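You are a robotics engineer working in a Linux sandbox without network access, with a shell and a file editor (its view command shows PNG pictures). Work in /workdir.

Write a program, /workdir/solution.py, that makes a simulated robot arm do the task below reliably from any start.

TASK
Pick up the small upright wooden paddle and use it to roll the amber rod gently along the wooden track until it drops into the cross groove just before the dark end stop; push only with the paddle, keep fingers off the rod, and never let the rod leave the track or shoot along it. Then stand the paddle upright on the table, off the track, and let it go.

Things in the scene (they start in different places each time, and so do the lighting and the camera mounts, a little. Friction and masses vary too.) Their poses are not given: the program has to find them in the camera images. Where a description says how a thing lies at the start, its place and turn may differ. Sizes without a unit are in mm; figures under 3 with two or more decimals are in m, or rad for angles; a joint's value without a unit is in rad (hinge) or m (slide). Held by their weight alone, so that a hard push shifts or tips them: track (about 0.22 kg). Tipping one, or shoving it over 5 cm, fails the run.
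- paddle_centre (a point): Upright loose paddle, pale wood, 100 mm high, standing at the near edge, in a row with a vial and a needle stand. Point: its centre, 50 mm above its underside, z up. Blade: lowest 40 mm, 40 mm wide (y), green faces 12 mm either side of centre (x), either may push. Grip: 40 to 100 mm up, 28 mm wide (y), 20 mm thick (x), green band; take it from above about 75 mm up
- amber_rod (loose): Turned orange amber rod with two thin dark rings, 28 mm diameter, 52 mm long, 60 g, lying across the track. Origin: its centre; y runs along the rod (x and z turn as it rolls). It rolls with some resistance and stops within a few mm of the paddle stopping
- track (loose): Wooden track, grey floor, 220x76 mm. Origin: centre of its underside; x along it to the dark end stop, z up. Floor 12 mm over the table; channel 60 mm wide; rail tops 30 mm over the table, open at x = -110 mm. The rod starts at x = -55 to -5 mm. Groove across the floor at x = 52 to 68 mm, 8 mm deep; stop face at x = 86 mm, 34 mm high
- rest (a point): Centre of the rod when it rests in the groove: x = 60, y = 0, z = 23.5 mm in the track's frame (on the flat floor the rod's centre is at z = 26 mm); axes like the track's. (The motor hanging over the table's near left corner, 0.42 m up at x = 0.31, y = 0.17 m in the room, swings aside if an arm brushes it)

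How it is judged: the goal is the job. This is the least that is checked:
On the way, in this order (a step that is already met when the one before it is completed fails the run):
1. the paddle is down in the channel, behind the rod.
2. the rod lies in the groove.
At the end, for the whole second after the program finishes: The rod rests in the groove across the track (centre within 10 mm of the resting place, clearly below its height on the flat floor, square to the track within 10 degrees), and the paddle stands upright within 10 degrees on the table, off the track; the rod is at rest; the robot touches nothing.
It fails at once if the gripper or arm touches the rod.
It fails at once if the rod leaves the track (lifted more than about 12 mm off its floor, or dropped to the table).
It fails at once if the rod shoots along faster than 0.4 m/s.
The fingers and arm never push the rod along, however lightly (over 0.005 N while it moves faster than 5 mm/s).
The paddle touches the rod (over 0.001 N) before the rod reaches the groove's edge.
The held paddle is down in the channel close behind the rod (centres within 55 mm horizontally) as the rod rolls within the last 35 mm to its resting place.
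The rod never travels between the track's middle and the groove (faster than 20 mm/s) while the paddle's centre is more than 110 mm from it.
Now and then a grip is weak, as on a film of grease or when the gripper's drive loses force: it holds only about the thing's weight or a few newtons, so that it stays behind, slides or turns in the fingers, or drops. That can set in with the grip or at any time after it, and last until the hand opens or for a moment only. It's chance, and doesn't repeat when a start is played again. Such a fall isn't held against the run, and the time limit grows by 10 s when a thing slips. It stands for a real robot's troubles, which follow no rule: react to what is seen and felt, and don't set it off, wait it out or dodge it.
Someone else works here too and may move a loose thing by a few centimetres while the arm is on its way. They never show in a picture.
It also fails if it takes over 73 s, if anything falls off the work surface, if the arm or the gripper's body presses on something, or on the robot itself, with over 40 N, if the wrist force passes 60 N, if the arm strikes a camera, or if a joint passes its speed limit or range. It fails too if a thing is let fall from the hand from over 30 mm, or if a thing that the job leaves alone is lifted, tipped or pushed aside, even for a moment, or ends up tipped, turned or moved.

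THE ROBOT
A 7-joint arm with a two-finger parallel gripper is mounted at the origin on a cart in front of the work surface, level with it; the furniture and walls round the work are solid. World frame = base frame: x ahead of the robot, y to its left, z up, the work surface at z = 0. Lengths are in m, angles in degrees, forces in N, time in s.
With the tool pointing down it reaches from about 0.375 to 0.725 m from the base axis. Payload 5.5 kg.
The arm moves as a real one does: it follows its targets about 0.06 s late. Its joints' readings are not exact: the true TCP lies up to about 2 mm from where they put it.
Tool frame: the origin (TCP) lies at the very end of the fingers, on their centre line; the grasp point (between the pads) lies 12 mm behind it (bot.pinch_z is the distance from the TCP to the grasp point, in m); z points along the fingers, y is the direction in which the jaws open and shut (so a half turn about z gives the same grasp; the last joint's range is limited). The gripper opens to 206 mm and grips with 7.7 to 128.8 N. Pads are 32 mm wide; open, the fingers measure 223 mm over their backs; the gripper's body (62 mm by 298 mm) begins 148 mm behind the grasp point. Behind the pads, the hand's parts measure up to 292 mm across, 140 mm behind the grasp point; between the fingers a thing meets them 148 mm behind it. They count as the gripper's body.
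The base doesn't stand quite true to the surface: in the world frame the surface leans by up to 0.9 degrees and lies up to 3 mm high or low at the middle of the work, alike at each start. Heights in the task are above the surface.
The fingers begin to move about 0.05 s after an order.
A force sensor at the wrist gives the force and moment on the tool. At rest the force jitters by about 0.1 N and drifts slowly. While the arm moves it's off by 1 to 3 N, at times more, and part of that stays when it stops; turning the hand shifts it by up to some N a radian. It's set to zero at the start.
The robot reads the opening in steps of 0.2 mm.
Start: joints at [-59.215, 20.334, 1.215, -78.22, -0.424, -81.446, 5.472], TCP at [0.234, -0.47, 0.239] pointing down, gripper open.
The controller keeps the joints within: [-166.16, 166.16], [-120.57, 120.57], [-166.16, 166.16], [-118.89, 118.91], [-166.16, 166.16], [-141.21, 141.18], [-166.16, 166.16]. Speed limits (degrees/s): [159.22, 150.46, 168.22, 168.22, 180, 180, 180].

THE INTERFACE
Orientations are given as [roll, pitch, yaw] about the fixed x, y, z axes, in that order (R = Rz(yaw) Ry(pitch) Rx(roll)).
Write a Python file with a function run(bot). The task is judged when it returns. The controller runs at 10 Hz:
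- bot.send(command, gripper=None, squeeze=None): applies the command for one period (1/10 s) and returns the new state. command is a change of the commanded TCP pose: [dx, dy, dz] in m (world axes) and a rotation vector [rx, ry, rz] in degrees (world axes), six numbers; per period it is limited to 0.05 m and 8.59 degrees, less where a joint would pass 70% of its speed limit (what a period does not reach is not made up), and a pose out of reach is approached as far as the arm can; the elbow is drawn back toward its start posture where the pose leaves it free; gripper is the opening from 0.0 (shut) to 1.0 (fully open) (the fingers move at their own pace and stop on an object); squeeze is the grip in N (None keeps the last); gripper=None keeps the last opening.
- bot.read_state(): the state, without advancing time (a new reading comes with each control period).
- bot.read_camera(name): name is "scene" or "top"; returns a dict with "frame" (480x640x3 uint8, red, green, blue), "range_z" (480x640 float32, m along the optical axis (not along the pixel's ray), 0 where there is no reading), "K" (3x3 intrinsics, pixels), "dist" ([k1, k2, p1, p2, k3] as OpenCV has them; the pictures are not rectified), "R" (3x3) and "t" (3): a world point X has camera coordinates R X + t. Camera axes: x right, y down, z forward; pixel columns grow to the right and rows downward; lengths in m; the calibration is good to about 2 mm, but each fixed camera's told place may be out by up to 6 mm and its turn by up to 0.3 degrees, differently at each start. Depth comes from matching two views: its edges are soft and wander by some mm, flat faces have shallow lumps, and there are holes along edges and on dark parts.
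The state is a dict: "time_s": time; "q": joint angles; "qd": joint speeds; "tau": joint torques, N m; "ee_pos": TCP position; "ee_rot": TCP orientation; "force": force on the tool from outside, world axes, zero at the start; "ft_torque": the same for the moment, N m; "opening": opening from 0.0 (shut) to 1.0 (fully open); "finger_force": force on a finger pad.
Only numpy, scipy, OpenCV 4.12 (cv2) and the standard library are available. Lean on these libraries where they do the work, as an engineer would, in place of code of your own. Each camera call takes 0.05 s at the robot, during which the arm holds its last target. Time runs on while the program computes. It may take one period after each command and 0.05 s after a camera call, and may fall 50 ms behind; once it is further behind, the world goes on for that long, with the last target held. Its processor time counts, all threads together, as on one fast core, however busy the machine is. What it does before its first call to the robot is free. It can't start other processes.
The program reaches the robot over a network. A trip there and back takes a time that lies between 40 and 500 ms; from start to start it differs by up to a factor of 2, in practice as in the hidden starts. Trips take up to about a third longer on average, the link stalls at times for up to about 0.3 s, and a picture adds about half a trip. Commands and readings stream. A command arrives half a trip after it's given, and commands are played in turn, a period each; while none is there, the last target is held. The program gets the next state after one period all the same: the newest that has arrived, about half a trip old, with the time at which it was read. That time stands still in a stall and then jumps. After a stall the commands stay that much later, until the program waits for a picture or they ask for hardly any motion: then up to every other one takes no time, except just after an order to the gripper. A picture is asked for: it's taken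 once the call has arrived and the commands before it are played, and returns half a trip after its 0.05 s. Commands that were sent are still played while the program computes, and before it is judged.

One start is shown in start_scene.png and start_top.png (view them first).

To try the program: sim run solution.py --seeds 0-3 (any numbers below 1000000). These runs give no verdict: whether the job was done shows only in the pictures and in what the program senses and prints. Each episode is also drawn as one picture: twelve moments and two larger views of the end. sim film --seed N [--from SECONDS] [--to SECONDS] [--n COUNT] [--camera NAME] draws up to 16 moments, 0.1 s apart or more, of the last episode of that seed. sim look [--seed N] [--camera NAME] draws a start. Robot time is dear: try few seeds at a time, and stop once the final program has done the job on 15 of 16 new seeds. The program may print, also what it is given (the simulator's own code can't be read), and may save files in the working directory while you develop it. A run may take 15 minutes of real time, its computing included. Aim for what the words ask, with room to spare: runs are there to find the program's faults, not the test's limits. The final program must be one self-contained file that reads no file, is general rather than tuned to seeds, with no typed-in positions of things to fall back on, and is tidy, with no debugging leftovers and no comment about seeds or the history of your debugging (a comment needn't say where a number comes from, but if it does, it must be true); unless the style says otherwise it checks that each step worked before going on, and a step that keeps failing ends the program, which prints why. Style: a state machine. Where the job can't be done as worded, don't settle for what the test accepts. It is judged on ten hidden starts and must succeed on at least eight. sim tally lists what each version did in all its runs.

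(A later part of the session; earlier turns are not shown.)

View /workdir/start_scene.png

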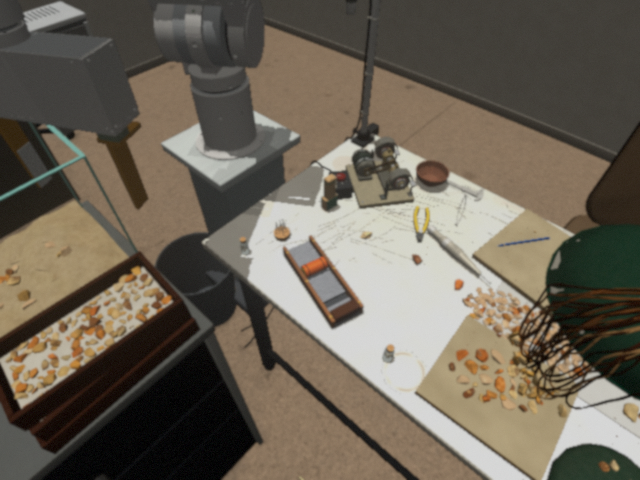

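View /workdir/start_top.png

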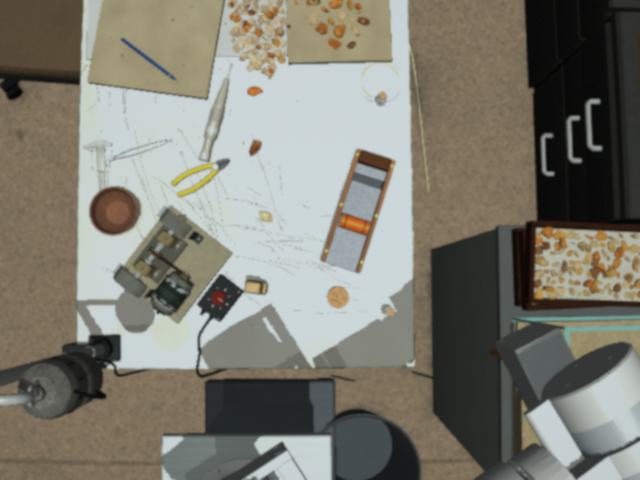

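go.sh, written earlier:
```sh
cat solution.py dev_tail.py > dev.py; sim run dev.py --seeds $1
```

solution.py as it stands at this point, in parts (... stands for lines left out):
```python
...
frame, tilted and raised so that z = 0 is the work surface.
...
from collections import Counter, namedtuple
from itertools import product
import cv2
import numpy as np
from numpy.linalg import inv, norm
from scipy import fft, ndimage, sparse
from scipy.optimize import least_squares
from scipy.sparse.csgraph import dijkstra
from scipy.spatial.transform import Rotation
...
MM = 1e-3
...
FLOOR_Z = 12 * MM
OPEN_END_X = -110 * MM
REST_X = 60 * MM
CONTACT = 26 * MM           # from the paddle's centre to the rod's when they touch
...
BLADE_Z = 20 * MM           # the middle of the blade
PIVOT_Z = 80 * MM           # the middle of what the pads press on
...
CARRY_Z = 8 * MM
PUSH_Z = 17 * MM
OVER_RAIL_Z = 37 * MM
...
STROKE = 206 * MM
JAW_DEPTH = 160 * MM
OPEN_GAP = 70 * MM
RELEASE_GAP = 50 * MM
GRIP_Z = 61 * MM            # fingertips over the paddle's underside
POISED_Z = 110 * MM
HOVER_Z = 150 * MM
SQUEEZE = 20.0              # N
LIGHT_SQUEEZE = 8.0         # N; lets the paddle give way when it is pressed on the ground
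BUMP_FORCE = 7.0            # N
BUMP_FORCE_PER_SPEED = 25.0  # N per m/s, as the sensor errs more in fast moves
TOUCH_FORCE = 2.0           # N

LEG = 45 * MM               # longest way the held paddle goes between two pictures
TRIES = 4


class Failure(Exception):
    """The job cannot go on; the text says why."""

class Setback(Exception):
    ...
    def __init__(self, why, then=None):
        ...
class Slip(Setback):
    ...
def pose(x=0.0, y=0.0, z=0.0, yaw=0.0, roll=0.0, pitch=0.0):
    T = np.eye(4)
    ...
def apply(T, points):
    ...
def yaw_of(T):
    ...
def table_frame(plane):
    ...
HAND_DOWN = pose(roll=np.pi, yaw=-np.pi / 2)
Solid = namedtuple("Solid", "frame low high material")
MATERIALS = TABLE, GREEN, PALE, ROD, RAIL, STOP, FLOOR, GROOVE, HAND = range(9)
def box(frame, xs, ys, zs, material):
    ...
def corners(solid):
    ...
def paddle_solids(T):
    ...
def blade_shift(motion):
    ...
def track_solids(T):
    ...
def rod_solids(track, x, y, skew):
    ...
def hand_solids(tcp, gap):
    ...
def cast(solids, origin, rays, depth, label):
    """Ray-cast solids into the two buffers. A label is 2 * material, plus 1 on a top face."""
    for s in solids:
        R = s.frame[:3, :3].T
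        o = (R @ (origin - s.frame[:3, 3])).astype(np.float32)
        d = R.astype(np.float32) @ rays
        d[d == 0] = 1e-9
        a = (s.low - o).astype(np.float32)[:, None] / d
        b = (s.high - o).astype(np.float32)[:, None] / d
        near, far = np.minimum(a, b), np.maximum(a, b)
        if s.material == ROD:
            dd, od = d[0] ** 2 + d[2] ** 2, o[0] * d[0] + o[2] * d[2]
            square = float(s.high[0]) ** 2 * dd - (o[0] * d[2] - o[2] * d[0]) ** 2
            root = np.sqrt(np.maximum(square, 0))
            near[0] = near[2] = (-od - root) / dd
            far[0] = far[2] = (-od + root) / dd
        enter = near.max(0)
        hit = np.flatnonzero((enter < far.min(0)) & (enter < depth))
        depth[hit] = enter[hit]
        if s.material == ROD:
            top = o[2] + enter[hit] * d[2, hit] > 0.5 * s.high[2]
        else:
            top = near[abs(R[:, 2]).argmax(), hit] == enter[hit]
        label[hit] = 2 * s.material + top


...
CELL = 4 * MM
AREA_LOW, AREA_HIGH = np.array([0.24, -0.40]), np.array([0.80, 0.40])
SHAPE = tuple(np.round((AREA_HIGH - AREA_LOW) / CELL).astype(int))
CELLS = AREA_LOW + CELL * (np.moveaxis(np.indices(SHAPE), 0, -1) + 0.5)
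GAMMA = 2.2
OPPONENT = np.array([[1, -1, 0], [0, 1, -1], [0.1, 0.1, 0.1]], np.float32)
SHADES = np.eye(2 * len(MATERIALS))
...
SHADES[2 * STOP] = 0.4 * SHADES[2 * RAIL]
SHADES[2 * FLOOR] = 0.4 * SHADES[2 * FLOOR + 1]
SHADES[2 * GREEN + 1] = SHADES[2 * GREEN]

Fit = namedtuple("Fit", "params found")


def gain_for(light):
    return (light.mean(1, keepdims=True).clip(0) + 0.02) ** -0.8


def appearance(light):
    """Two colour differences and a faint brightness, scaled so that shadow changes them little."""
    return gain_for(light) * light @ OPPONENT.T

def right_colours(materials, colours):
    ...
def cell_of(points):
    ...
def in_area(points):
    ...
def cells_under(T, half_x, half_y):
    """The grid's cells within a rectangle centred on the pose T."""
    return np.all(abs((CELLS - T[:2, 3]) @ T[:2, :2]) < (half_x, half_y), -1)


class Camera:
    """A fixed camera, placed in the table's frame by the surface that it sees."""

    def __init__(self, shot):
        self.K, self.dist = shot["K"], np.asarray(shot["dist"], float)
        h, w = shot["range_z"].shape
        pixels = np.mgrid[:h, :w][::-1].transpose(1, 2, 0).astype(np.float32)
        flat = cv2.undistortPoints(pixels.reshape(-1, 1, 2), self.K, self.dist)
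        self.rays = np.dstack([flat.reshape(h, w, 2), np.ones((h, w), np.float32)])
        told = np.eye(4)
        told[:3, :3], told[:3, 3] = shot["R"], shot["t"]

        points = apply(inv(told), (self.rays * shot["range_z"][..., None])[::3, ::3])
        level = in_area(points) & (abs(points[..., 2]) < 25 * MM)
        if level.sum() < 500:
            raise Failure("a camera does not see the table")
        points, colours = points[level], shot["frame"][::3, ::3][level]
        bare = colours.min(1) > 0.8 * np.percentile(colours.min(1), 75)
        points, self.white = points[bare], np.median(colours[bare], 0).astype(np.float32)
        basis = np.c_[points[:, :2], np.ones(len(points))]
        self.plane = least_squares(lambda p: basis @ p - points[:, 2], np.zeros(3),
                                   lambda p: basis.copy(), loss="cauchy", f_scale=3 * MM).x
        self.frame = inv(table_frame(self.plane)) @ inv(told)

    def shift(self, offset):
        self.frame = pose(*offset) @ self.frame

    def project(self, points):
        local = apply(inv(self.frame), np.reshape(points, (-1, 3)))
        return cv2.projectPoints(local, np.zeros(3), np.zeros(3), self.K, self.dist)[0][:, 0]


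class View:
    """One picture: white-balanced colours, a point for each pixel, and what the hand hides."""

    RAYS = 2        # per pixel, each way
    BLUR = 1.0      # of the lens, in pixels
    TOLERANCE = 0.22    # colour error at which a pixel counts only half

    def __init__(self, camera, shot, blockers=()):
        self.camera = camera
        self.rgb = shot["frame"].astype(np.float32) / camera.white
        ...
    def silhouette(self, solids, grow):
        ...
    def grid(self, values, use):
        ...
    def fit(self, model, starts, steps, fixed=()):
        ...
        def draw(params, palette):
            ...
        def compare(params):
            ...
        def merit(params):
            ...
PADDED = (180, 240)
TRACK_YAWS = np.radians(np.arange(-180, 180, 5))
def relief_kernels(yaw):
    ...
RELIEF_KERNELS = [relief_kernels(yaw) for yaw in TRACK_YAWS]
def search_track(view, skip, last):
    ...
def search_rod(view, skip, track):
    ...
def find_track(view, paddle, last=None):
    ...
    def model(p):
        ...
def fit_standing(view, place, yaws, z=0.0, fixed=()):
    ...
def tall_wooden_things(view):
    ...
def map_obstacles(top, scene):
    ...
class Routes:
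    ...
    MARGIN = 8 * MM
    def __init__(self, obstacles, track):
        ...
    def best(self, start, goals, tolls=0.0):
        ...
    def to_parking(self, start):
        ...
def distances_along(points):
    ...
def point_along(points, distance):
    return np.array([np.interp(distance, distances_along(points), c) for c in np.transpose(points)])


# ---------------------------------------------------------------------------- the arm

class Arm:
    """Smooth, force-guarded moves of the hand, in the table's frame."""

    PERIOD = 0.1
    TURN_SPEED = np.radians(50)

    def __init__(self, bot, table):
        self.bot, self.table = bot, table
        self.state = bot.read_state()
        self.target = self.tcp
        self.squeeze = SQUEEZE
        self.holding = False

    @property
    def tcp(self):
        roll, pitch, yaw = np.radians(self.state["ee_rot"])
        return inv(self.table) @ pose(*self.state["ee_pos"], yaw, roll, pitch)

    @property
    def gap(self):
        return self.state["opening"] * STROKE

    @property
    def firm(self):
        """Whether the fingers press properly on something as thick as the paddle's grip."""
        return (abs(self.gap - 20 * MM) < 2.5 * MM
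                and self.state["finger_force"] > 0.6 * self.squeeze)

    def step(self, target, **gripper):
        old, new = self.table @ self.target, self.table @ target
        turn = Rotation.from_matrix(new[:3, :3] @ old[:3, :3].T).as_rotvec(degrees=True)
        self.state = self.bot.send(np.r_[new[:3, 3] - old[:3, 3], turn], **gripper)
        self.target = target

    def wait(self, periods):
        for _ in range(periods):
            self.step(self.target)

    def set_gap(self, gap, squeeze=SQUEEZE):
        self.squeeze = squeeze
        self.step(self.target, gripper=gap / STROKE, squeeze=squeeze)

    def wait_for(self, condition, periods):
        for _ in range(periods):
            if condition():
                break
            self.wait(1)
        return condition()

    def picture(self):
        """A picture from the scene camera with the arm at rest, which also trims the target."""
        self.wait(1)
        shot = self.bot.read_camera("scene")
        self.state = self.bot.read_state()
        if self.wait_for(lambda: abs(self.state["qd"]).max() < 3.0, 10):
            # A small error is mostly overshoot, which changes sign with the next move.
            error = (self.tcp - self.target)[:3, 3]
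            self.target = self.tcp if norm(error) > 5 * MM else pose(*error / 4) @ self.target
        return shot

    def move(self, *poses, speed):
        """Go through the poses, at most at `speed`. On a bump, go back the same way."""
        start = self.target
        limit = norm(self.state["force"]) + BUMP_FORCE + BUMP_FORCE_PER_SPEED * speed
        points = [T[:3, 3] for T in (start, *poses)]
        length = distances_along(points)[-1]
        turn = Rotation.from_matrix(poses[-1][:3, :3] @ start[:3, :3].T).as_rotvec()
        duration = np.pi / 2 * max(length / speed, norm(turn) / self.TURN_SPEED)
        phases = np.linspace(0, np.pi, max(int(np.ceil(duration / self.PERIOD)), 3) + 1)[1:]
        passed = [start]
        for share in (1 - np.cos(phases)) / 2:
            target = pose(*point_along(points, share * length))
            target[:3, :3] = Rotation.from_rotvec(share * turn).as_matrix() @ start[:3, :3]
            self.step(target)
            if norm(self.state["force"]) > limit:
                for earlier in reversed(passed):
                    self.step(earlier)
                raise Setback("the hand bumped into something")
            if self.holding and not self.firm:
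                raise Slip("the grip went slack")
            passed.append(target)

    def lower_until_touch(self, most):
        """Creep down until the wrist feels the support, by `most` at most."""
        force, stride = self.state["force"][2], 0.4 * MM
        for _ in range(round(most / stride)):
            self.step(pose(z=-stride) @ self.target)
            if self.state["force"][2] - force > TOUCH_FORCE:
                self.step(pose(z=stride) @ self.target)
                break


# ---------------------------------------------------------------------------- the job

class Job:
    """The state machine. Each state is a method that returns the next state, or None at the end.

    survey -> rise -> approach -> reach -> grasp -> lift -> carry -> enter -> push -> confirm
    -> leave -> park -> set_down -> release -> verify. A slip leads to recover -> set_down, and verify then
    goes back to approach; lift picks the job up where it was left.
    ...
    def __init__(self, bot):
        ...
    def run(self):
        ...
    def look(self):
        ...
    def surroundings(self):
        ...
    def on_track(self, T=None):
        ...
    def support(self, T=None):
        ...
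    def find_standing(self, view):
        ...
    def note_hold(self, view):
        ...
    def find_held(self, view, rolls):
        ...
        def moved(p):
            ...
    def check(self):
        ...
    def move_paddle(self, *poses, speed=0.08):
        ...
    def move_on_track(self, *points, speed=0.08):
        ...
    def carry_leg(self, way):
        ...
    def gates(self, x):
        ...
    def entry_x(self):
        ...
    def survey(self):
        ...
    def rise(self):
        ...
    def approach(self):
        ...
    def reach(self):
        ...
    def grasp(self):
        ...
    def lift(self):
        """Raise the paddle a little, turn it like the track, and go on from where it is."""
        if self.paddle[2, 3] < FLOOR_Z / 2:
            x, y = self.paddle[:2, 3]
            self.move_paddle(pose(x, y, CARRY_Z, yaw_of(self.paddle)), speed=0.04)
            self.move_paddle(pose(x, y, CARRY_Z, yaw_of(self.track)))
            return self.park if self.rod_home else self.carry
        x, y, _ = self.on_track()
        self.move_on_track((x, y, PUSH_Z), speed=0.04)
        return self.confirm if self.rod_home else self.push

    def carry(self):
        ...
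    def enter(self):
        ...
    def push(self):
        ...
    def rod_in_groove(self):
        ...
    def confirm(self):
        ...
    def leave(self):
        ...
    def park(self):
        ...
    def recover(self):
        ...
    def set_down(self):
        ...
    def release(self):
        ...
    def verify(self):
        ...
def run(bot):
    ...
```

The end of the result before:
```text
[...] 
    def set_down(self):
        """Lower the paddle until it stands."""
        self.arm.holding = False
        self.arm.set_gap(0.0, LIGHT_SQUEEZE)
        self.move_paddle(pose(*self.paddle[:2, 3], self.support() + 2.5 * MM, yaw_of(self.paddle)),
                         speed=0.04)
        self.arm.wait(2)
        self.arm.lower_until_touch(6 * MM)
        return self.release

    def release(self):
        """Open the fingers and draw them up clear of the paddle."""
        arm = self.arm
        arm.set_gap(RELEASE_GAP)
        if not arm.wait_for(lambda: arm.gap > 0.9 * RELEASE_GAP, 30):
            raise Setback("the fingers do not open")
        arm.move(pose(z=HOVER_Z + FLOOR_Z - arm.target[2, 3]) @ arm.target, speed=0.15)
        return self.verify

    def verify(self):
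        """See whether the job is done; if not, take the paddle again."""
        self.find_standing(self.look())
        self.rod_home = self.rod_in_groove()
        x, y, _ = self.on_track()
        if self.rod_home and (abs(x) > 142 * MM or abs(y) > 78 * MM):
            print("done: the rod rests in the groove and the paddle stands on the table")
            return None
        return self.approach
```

```bash
cd /workdir; python3 - <<'E'
s=open('solution.py').read()
def rep(a,b):
    global s
    assert s.count(a)==1,(s.count(a),a); s=s.replace(a,b)
rep('''verify. A slip leads to recover -> set_down, and verify then
    goes back to approach; lift picks the job up where it was left.''','''verify. A slip leads to recover -> set_down;
    verify then goes back to approach, and lift takes the job up where it was left.''')
rep("# longest way the held paddle goes between two pictures","# how far the paddle is carried or pushed between two pictures")
rep("if self.paddle[2, 3] < FLOOR_Z / 2:","if self.paddle[2, 3] < (CARRY_Z + FLOOR_Z) / 2:")
rep("np.float32)\n\n\n# Each label","np.float32)\n\n# Each label")
rep('''    RAYS = 2        # per pixel, each way
    BLUR = 1.0      # of''','''    RAYS = 2            # per pixel, each way
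    BLUR = 1.0          # of''')
rep('''def gain_for(light):
''','''def gain_for(light):
    """A factor for each pixel that takes out most of its brightness."""
''')
open('solution.py','w').write(s)
E
sim run solution.py --seeds 100-107
```

```text
seed 100: ran (38.77 s, 2.52 s of it while the program computed)
  peaks (forces smoothed over 0.04 s; joint_speed as a share of its limit): {'wrist_N': 15.76, 'joint_speed': 0.47}
  printed:
    grasp: the fingers did not close firmly on the paddle
    done: the rod rests in the groove and the paddle stands on the table
seed 101: ran (34.83 s, 3.27 s of it while the program computed)
  peaks (forces smoothed over 0.04 s; joint_speed as a share of its limit): {'wrist_N': 18.3, 'joint_speed': 0.32}
  printed:
    done: the rod rests in the groove and the paddle stands on the table
seed 102: ran (33.63 s, 3.1 s of it while the program computed)
  peaks (forces smoothed over 0.04 s; joint_speed as a share of its limit): {'wrist_N': 14.37, 'joint_speed': 0.48}; upsets: ['paddle was moved 26 mm at 5.4 s']
  printed:
    done: the rod rests in the groove and the paddle stands on the table
seed 103: ran (34.37 s, 2.87 s of it while the program computed)
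  peaks (forces smoothed over 0.04 s; joint_speed as a share of its limit): {'wrist_N': 15.61, 'joint_speed': 0.33}; upsets: ['paddle was moved 18 mm at 4.8 s']
  printed:
    done: the rod rests in the groove and the paddle stands on the table
seed 104: ran (34.82 s, 2.88 s of it while the program computed)
  peaks (forces smoothed over 0.04 s; joint_speed as a share of its limit): {'wrist_N': 7.45, 'joint_speed': 0.42}
  printed:
    done: the rod rests in the groove and the paddle stands on the table
seed 105: ran (45.32 s, 3.32 s of it while the program computed)
  peaks (forces smoothed over 0.04 s; joint_speed as a share of its limit): {'wrist_N': 22.49, 'joint_speed': 0.32}; upsets: ['paddle was moved 29 mm at 4.8 s']
  printed:
    carry: the paddle slid -3 mm aside and -2 mm down
    done: the rod rests in the groove and the paddle stands on the table
seed 106: ran (34.26 s, 2.58 s of it while the program computed)
  peaks (forces smoothed over 0.04 s; joint_speed as a share of its limit): {'wrist_N': 15.57, 'joint_speed': 0.5}
  printed:
    done: the rod rests in the groove and the paddle stands on the table
seed 107: ran (30.54 s, 2.5 s of it while the program computed)
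  peaks (forces smoothed over 0.04 s; joint_speed as a share of its limit): {'wrist_N': 14.97, 'joint_speed': 0.49}
  printed:
    done: the rod rests in the groove and the paddle stands on the table
seed 100 drawn, picture: /workdir/pics/film_38_100.png
seed 101 drawn, picture: /workdir/pics/film_38_101.png
seed 102 drawn, picture: /workdir/pics/film_38_102.png
seed 103 drawn, picture: /workdir/pics/film_38_103.png
seed 104 drawn, picture: /workdir/pics/film_38_104.png
seed 105 drawn, picture: /workdir/pics/film_38_105.png
seed 106 drawn, picture: /workdir/pics/film_38_106.png
seed 107 drawn, picture: /workdir/pics/film_38_107.png
8 run
```

```bash
cd /workdir; cat > ends.py <<'E'
import sys,cv2,numpy as np
L=[]
for f in sys.argv[1:]:
    im=cv2.imread(f);c=cv2.resize(im[825:1025,770:1020],None,fx=2,fy=2,interpolation=cv2.INTER_CUBIC);cv2.putText(c,f[-7:-4],(5,25),0,.9,(0,0,255),2);L.append(c)
cv2.imwrite('a.png',np.vstack([np.hstack(L[i:i+4]) for i in range(0,len(L),4)]))
E
python3 ends.py pics/film_38_10?.png; sim film --seed 105 --from 8 --to 17 --n 12
```

View /workdir/a.png

```text
picture: /workdir/pics/part_0_105.png
```

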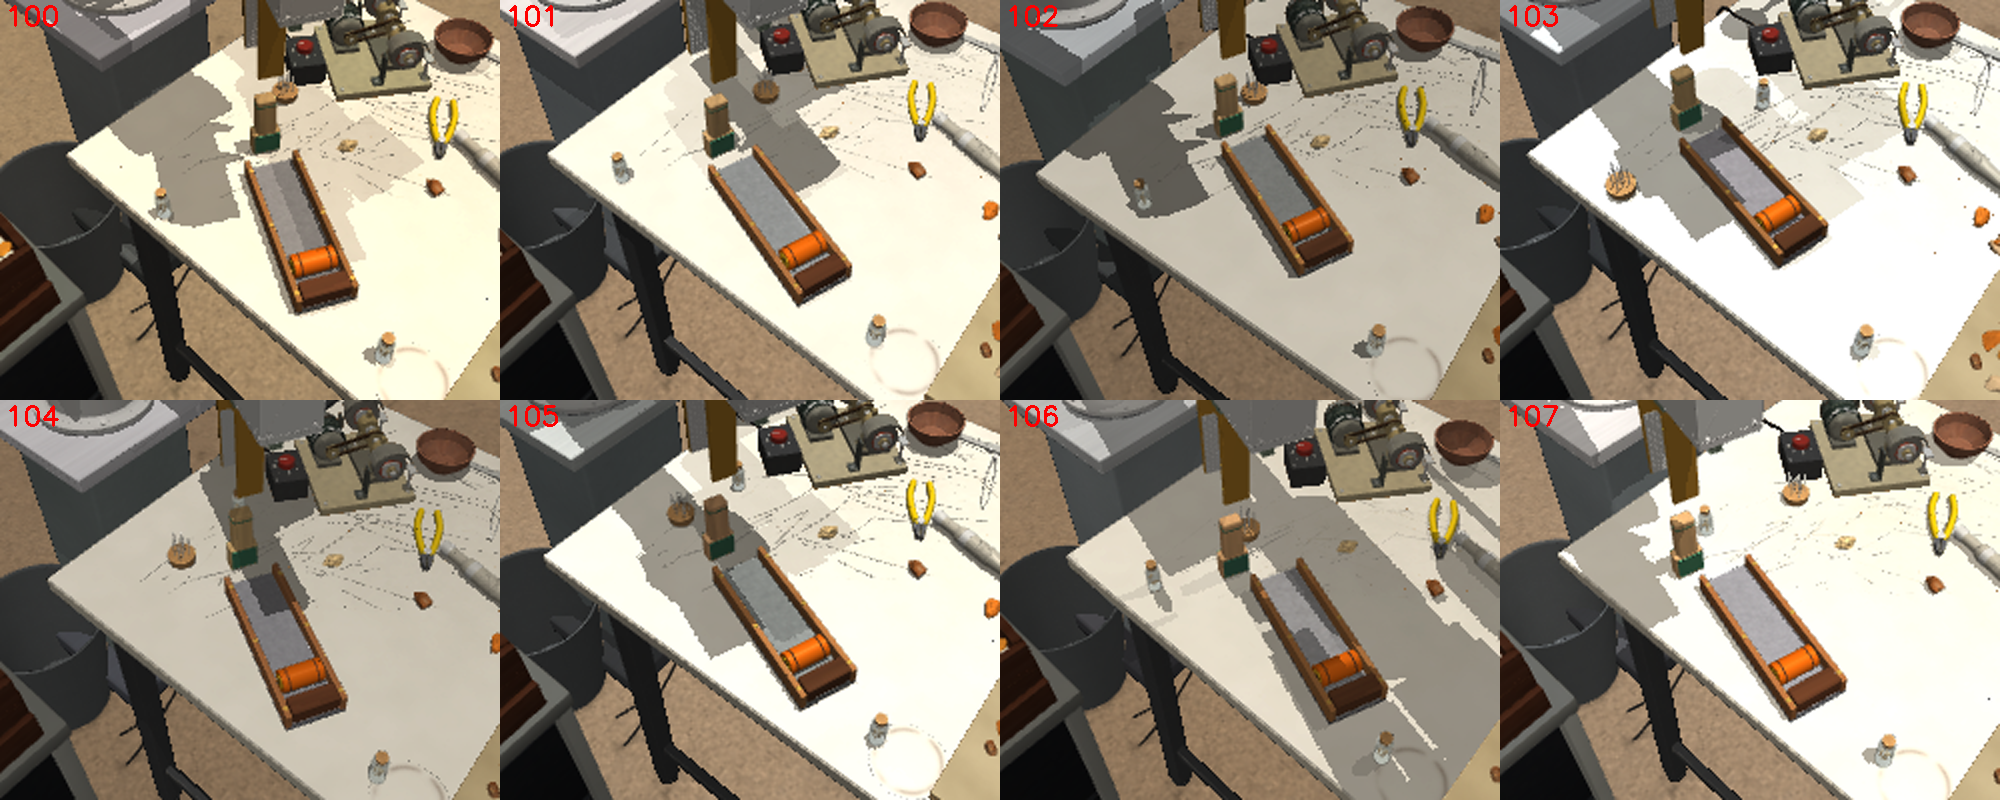

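View /workdir/pics/part_0_105.png

```bash
cd /workdir; sim run solution.py --seeds 108-115; python3 ends.py $(ls pics/film_*_10[89].png pics/film_*_11[0-5].png); sim film --seed 100 --from 6.5 --to 12 --n 12
```

View /workdir/a.png

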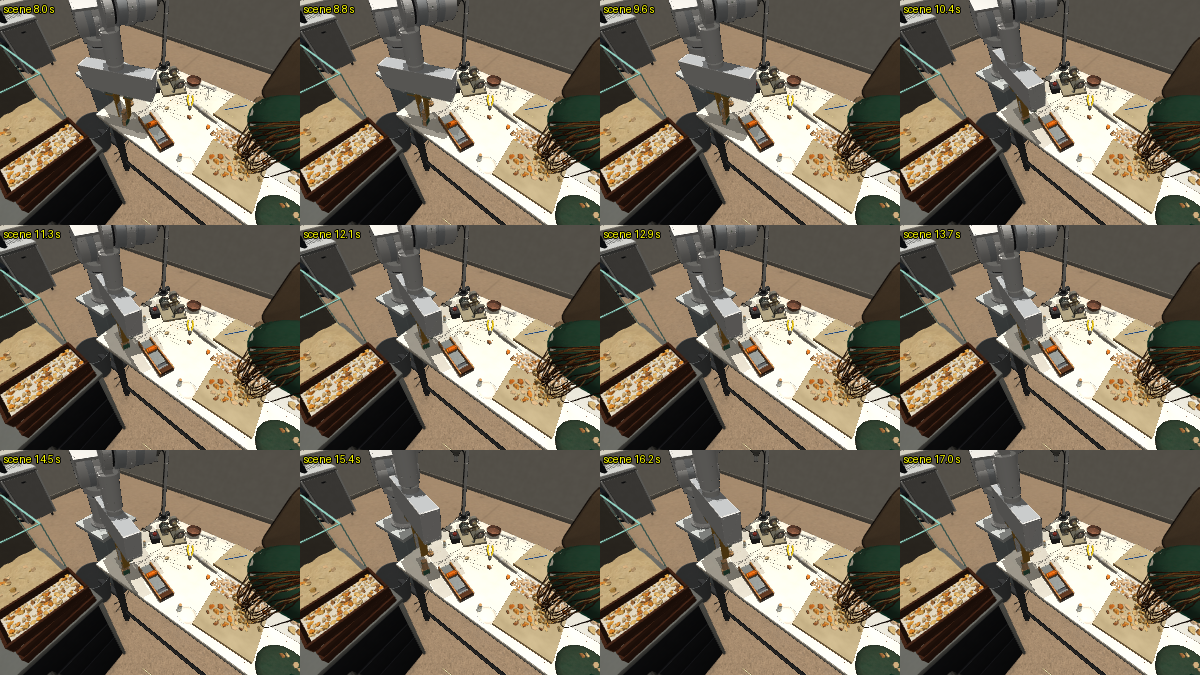

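```text
seed 108: ran (39.99 s, 2.63 s of it while the program computed)
  peaks (forces smoothed over 0.04 s; joint_speed as a share of its limit): {'wrist_N': 18.99, 'joint_speed': 0.41}; upsets: ['paddle was moved 27 mm at 5.1 s']
  printed:
    grasp: the fingers did not close firmly on the paddle
    done: the rod rests in the groove and the paddle stands on the table
seed 109: ran (44.03 s, 3.42 s of it while the program computed)
  peaks (forces smoothed over 0.04 s; joint_speed as a share of its limit): {'wrist_N': 20.29, 'joint_speed': 0.47}
  printed:
    carry: the paddle slid 0 mm aside and 5 mm down
    done: the rod rests in the groove and the paddle stands on the table
seed 110: ran (32.92 s, 2.49 s of it while the program computed)
  peaks (forces smoothed over 0.04 s; joint_speed as a share of its limit): {'wrist_N': 16.69, 'joint_speed': 0.48}
  printed:
    done: the rod rests in the groove and the paddle stands on the table
seed 111: ran (33.5 s, 2.48 s of it while the program computed)
  peaks (forces smoothed over 0.04 s; joint_speed as a share of its limit): {'wrist_N': 12.02, 'joint_speed': 0.36}
  printed:
    done: the rod rests in the groove and the paddle stands on the table
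seed 112: ran (34.77 s, 2.35 s of it while the program computed)
  peaks (forces smoothed over 0.04 s; joint_speed as a share of its limit): {'wrist_N': 18.49, 'joint_speed': 0.31}
  printed:
    done: the rod rests in the groove and the paddle stands on the table
seed 113: ran (35.85 s, 2.81 s of it while the program computed)
  peaks (forces smoothed over 0.04 s; joint_speed as a share of its limit): {'wrist_N': 17.65, 'joint_speed': 0.38}
  printed:
    done: the rod rests in the groove and the paddle stands on the table
seed 114: ran (32.74 s, 2.71 s of it while the program computed)
  peaks (forces smoothed over 0.04 s; joint_speed as a share of its limit): {'wrist_N': 14.57, 'joint_speed': 0.46}
  printed:
    done: the rod rests in the groove and the paddle stands on the table
seed 115: ran (33.92 s, 2.83 s of it while the program computed)
  peaks (forces smoothed over 0.04 s; joint_speed as a share of its limit): {'wrist_N': 9.94, 'joint_speed': 0.38}
  printed:
    done: the rod rests in the groove and the paddle stands on the table
seed 108 drawn, picture: /workdir/pics/film_46_108.png
seed 109 drawn, picture: /workdir/pics/film_46_109.png
seed 110 drawn, picture: /workdir/pics/film_46_110.png
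seed 111 drawn, picture: /workdir/pics/film_46_111.png
seed 112 drawn, picture: /workdir/pics/film_46_112.png
seed 113 drawn, picture: /workdir/pics/film_46_113.png
seed 114 drawn, picture: /workdir/pics/film_46_114.png
seed 115 drawn, picture: /workdir/pics/film_46_115.png
8 run
picture: /workdir/pics/part_1_100.png
```

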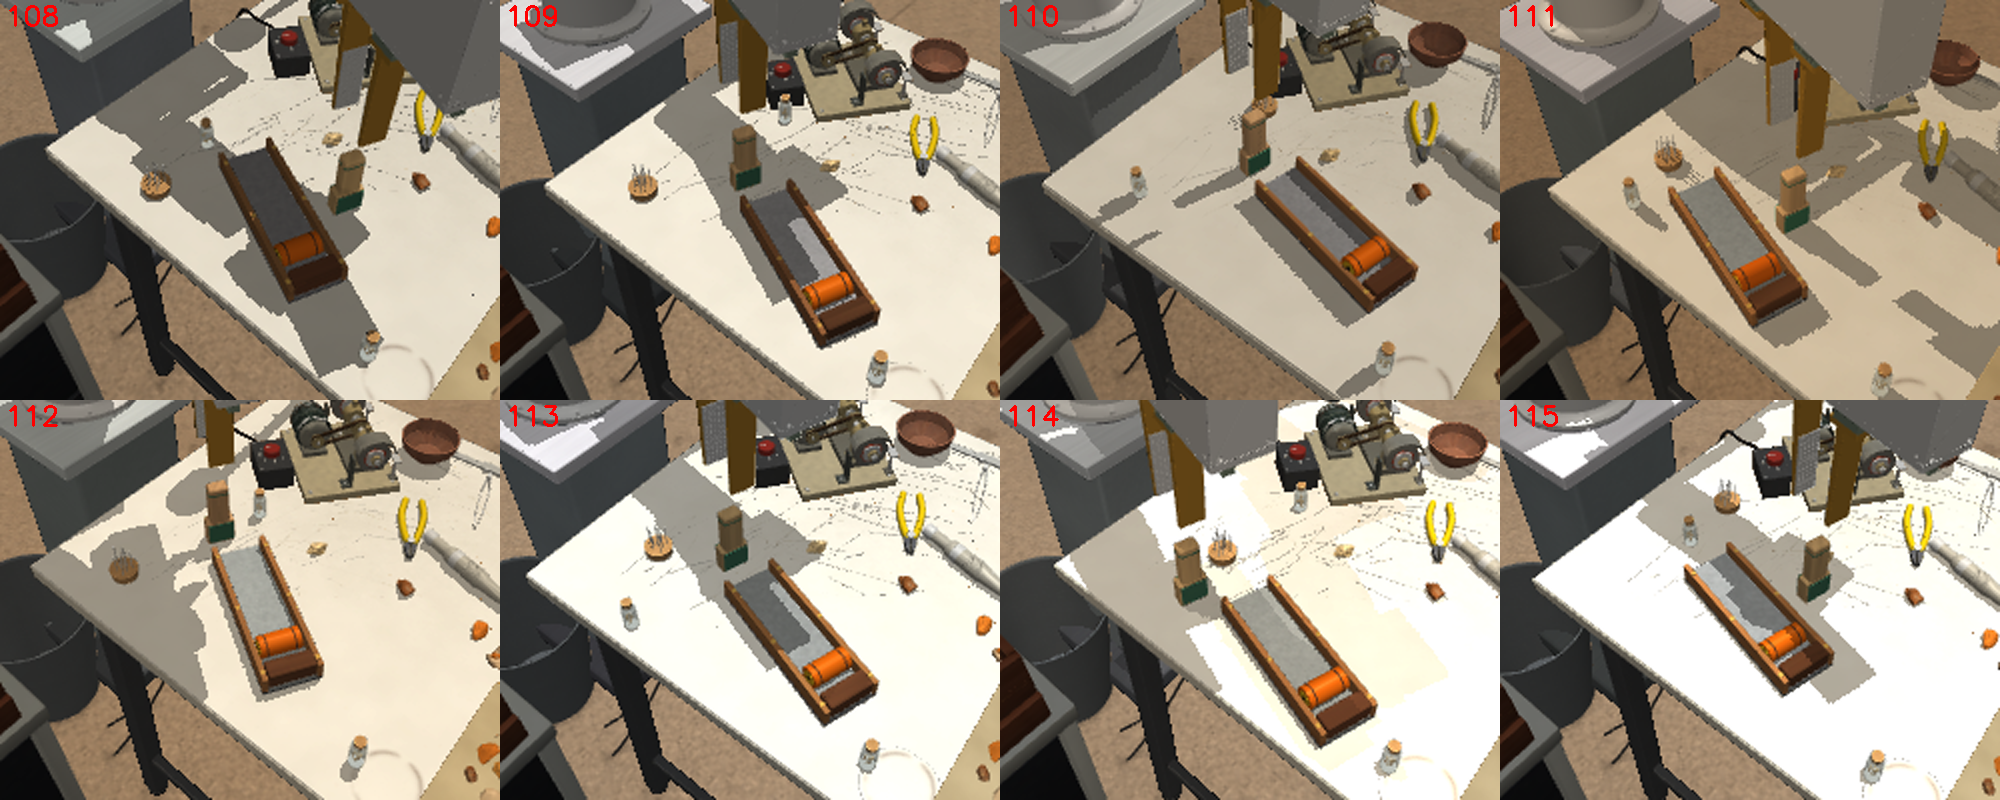

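```bash
cd /workdir; python3 - <<'E'
import cv2,numpy as np
L=[];T=[]
for s,(x,y) in ((109,(935,972)),(113,(935,962)),(114,(932,972))):
    im=cv2.imread('pics/film_46_%d.png'%s)
    L.append(cv2.resize(im[y-35:y+35,x-35:x+35],None,fx=9,fy=9,interpolation=cv2.INTER_CUBIC))
    T.append(cv2.resize(im[770:910,270:410],None,fx=4.5,fy=4.5,interpolation=cv2.INTER_CUBIC))
cv2.imwrite('a.png',np.vstack([np.hstack(L),np.hstack(T)]))
E
sim tally
```

View /workdir/a.png

```text
version 1, cap.py: 8 runs, on seeds 0-7; peak wrist force 0 N, highest fall 0 mm, largest shift of a thing to be left alone 0 mm
version 2, exp.py: 2 runs, on seeds 0-1; peak wrist force 63 N, highest fall 0 mm, largest shift of a thing to be left alone 0 mm
version 3, exp.py: 2 runs, on seeds 0-1; peak wrist force 24 N, highest fall 0 mm, largest shift of a thing to be left alone 0 mm
version 4, dev.py: 4 runs, on seeds 0-3; peak wrist force 31 N, highest fall 0 mm, largest shift of a thing to be left alone 0 mm
version 5, dev.py: 6 runs, on seeds 3-8; peak wrist force 18 N, highest fall 0 mm, largest shift of a thing to be left alone 0 mm
version 6, dev.py: 4 runs, on seeds 9-12; peak wrist force 31 N, highest fall 1 mm, largest shift of a thing to be left alone 0 mm
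version 7, dev.py: 4 runs, on seeds 5-7,10; peak wrist force 17 N, highest fall 2 mm, largest shift of a thing to be left alone 0 mm
version 8, solution.py as it stands: 16 runs, on seeds 100-115; peak wrist force 22 N, highest fall 0 mm, largest shift of a thing to be left alone 0 mm
```

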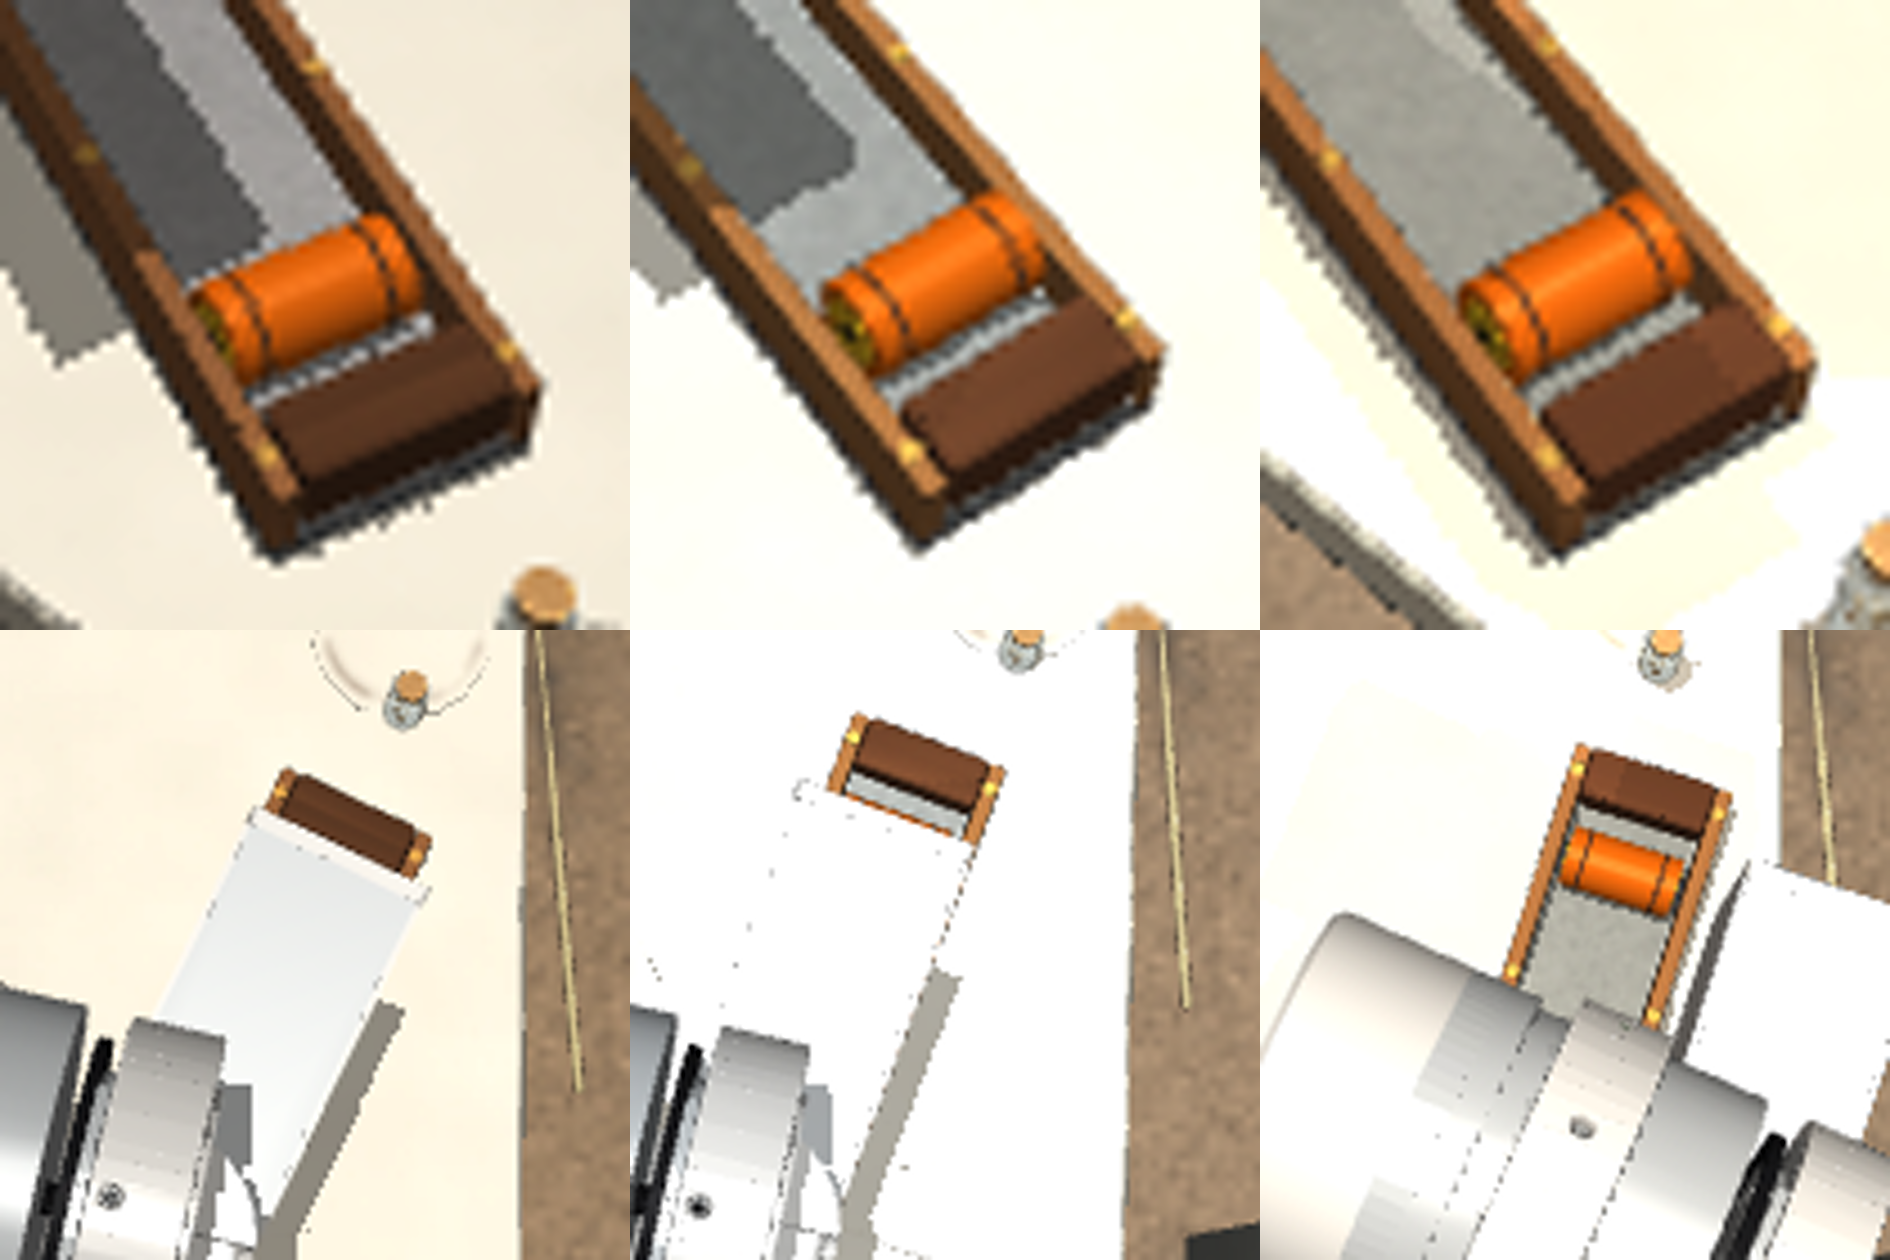

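```bash
cd /workdir; rm -rf data inj __pycache__ prof a.png b.png t*.py p1.py v.py rp.py lg.py cap.py exp*.py dev*.py ends.py go.sh; ls; grep -nE "open\(|seed|pickle|dbg|DBG" solution.py; sim tally | tail -1
```

```text
pics
solution.py
start_scene.png
start_top.png
version 8, solution.py as it stands: 16 runs, on seeds 100-115; peak wrist force 22 N, highest fall 0 mm, largest shift of a thing to be left alone 0 mm
```

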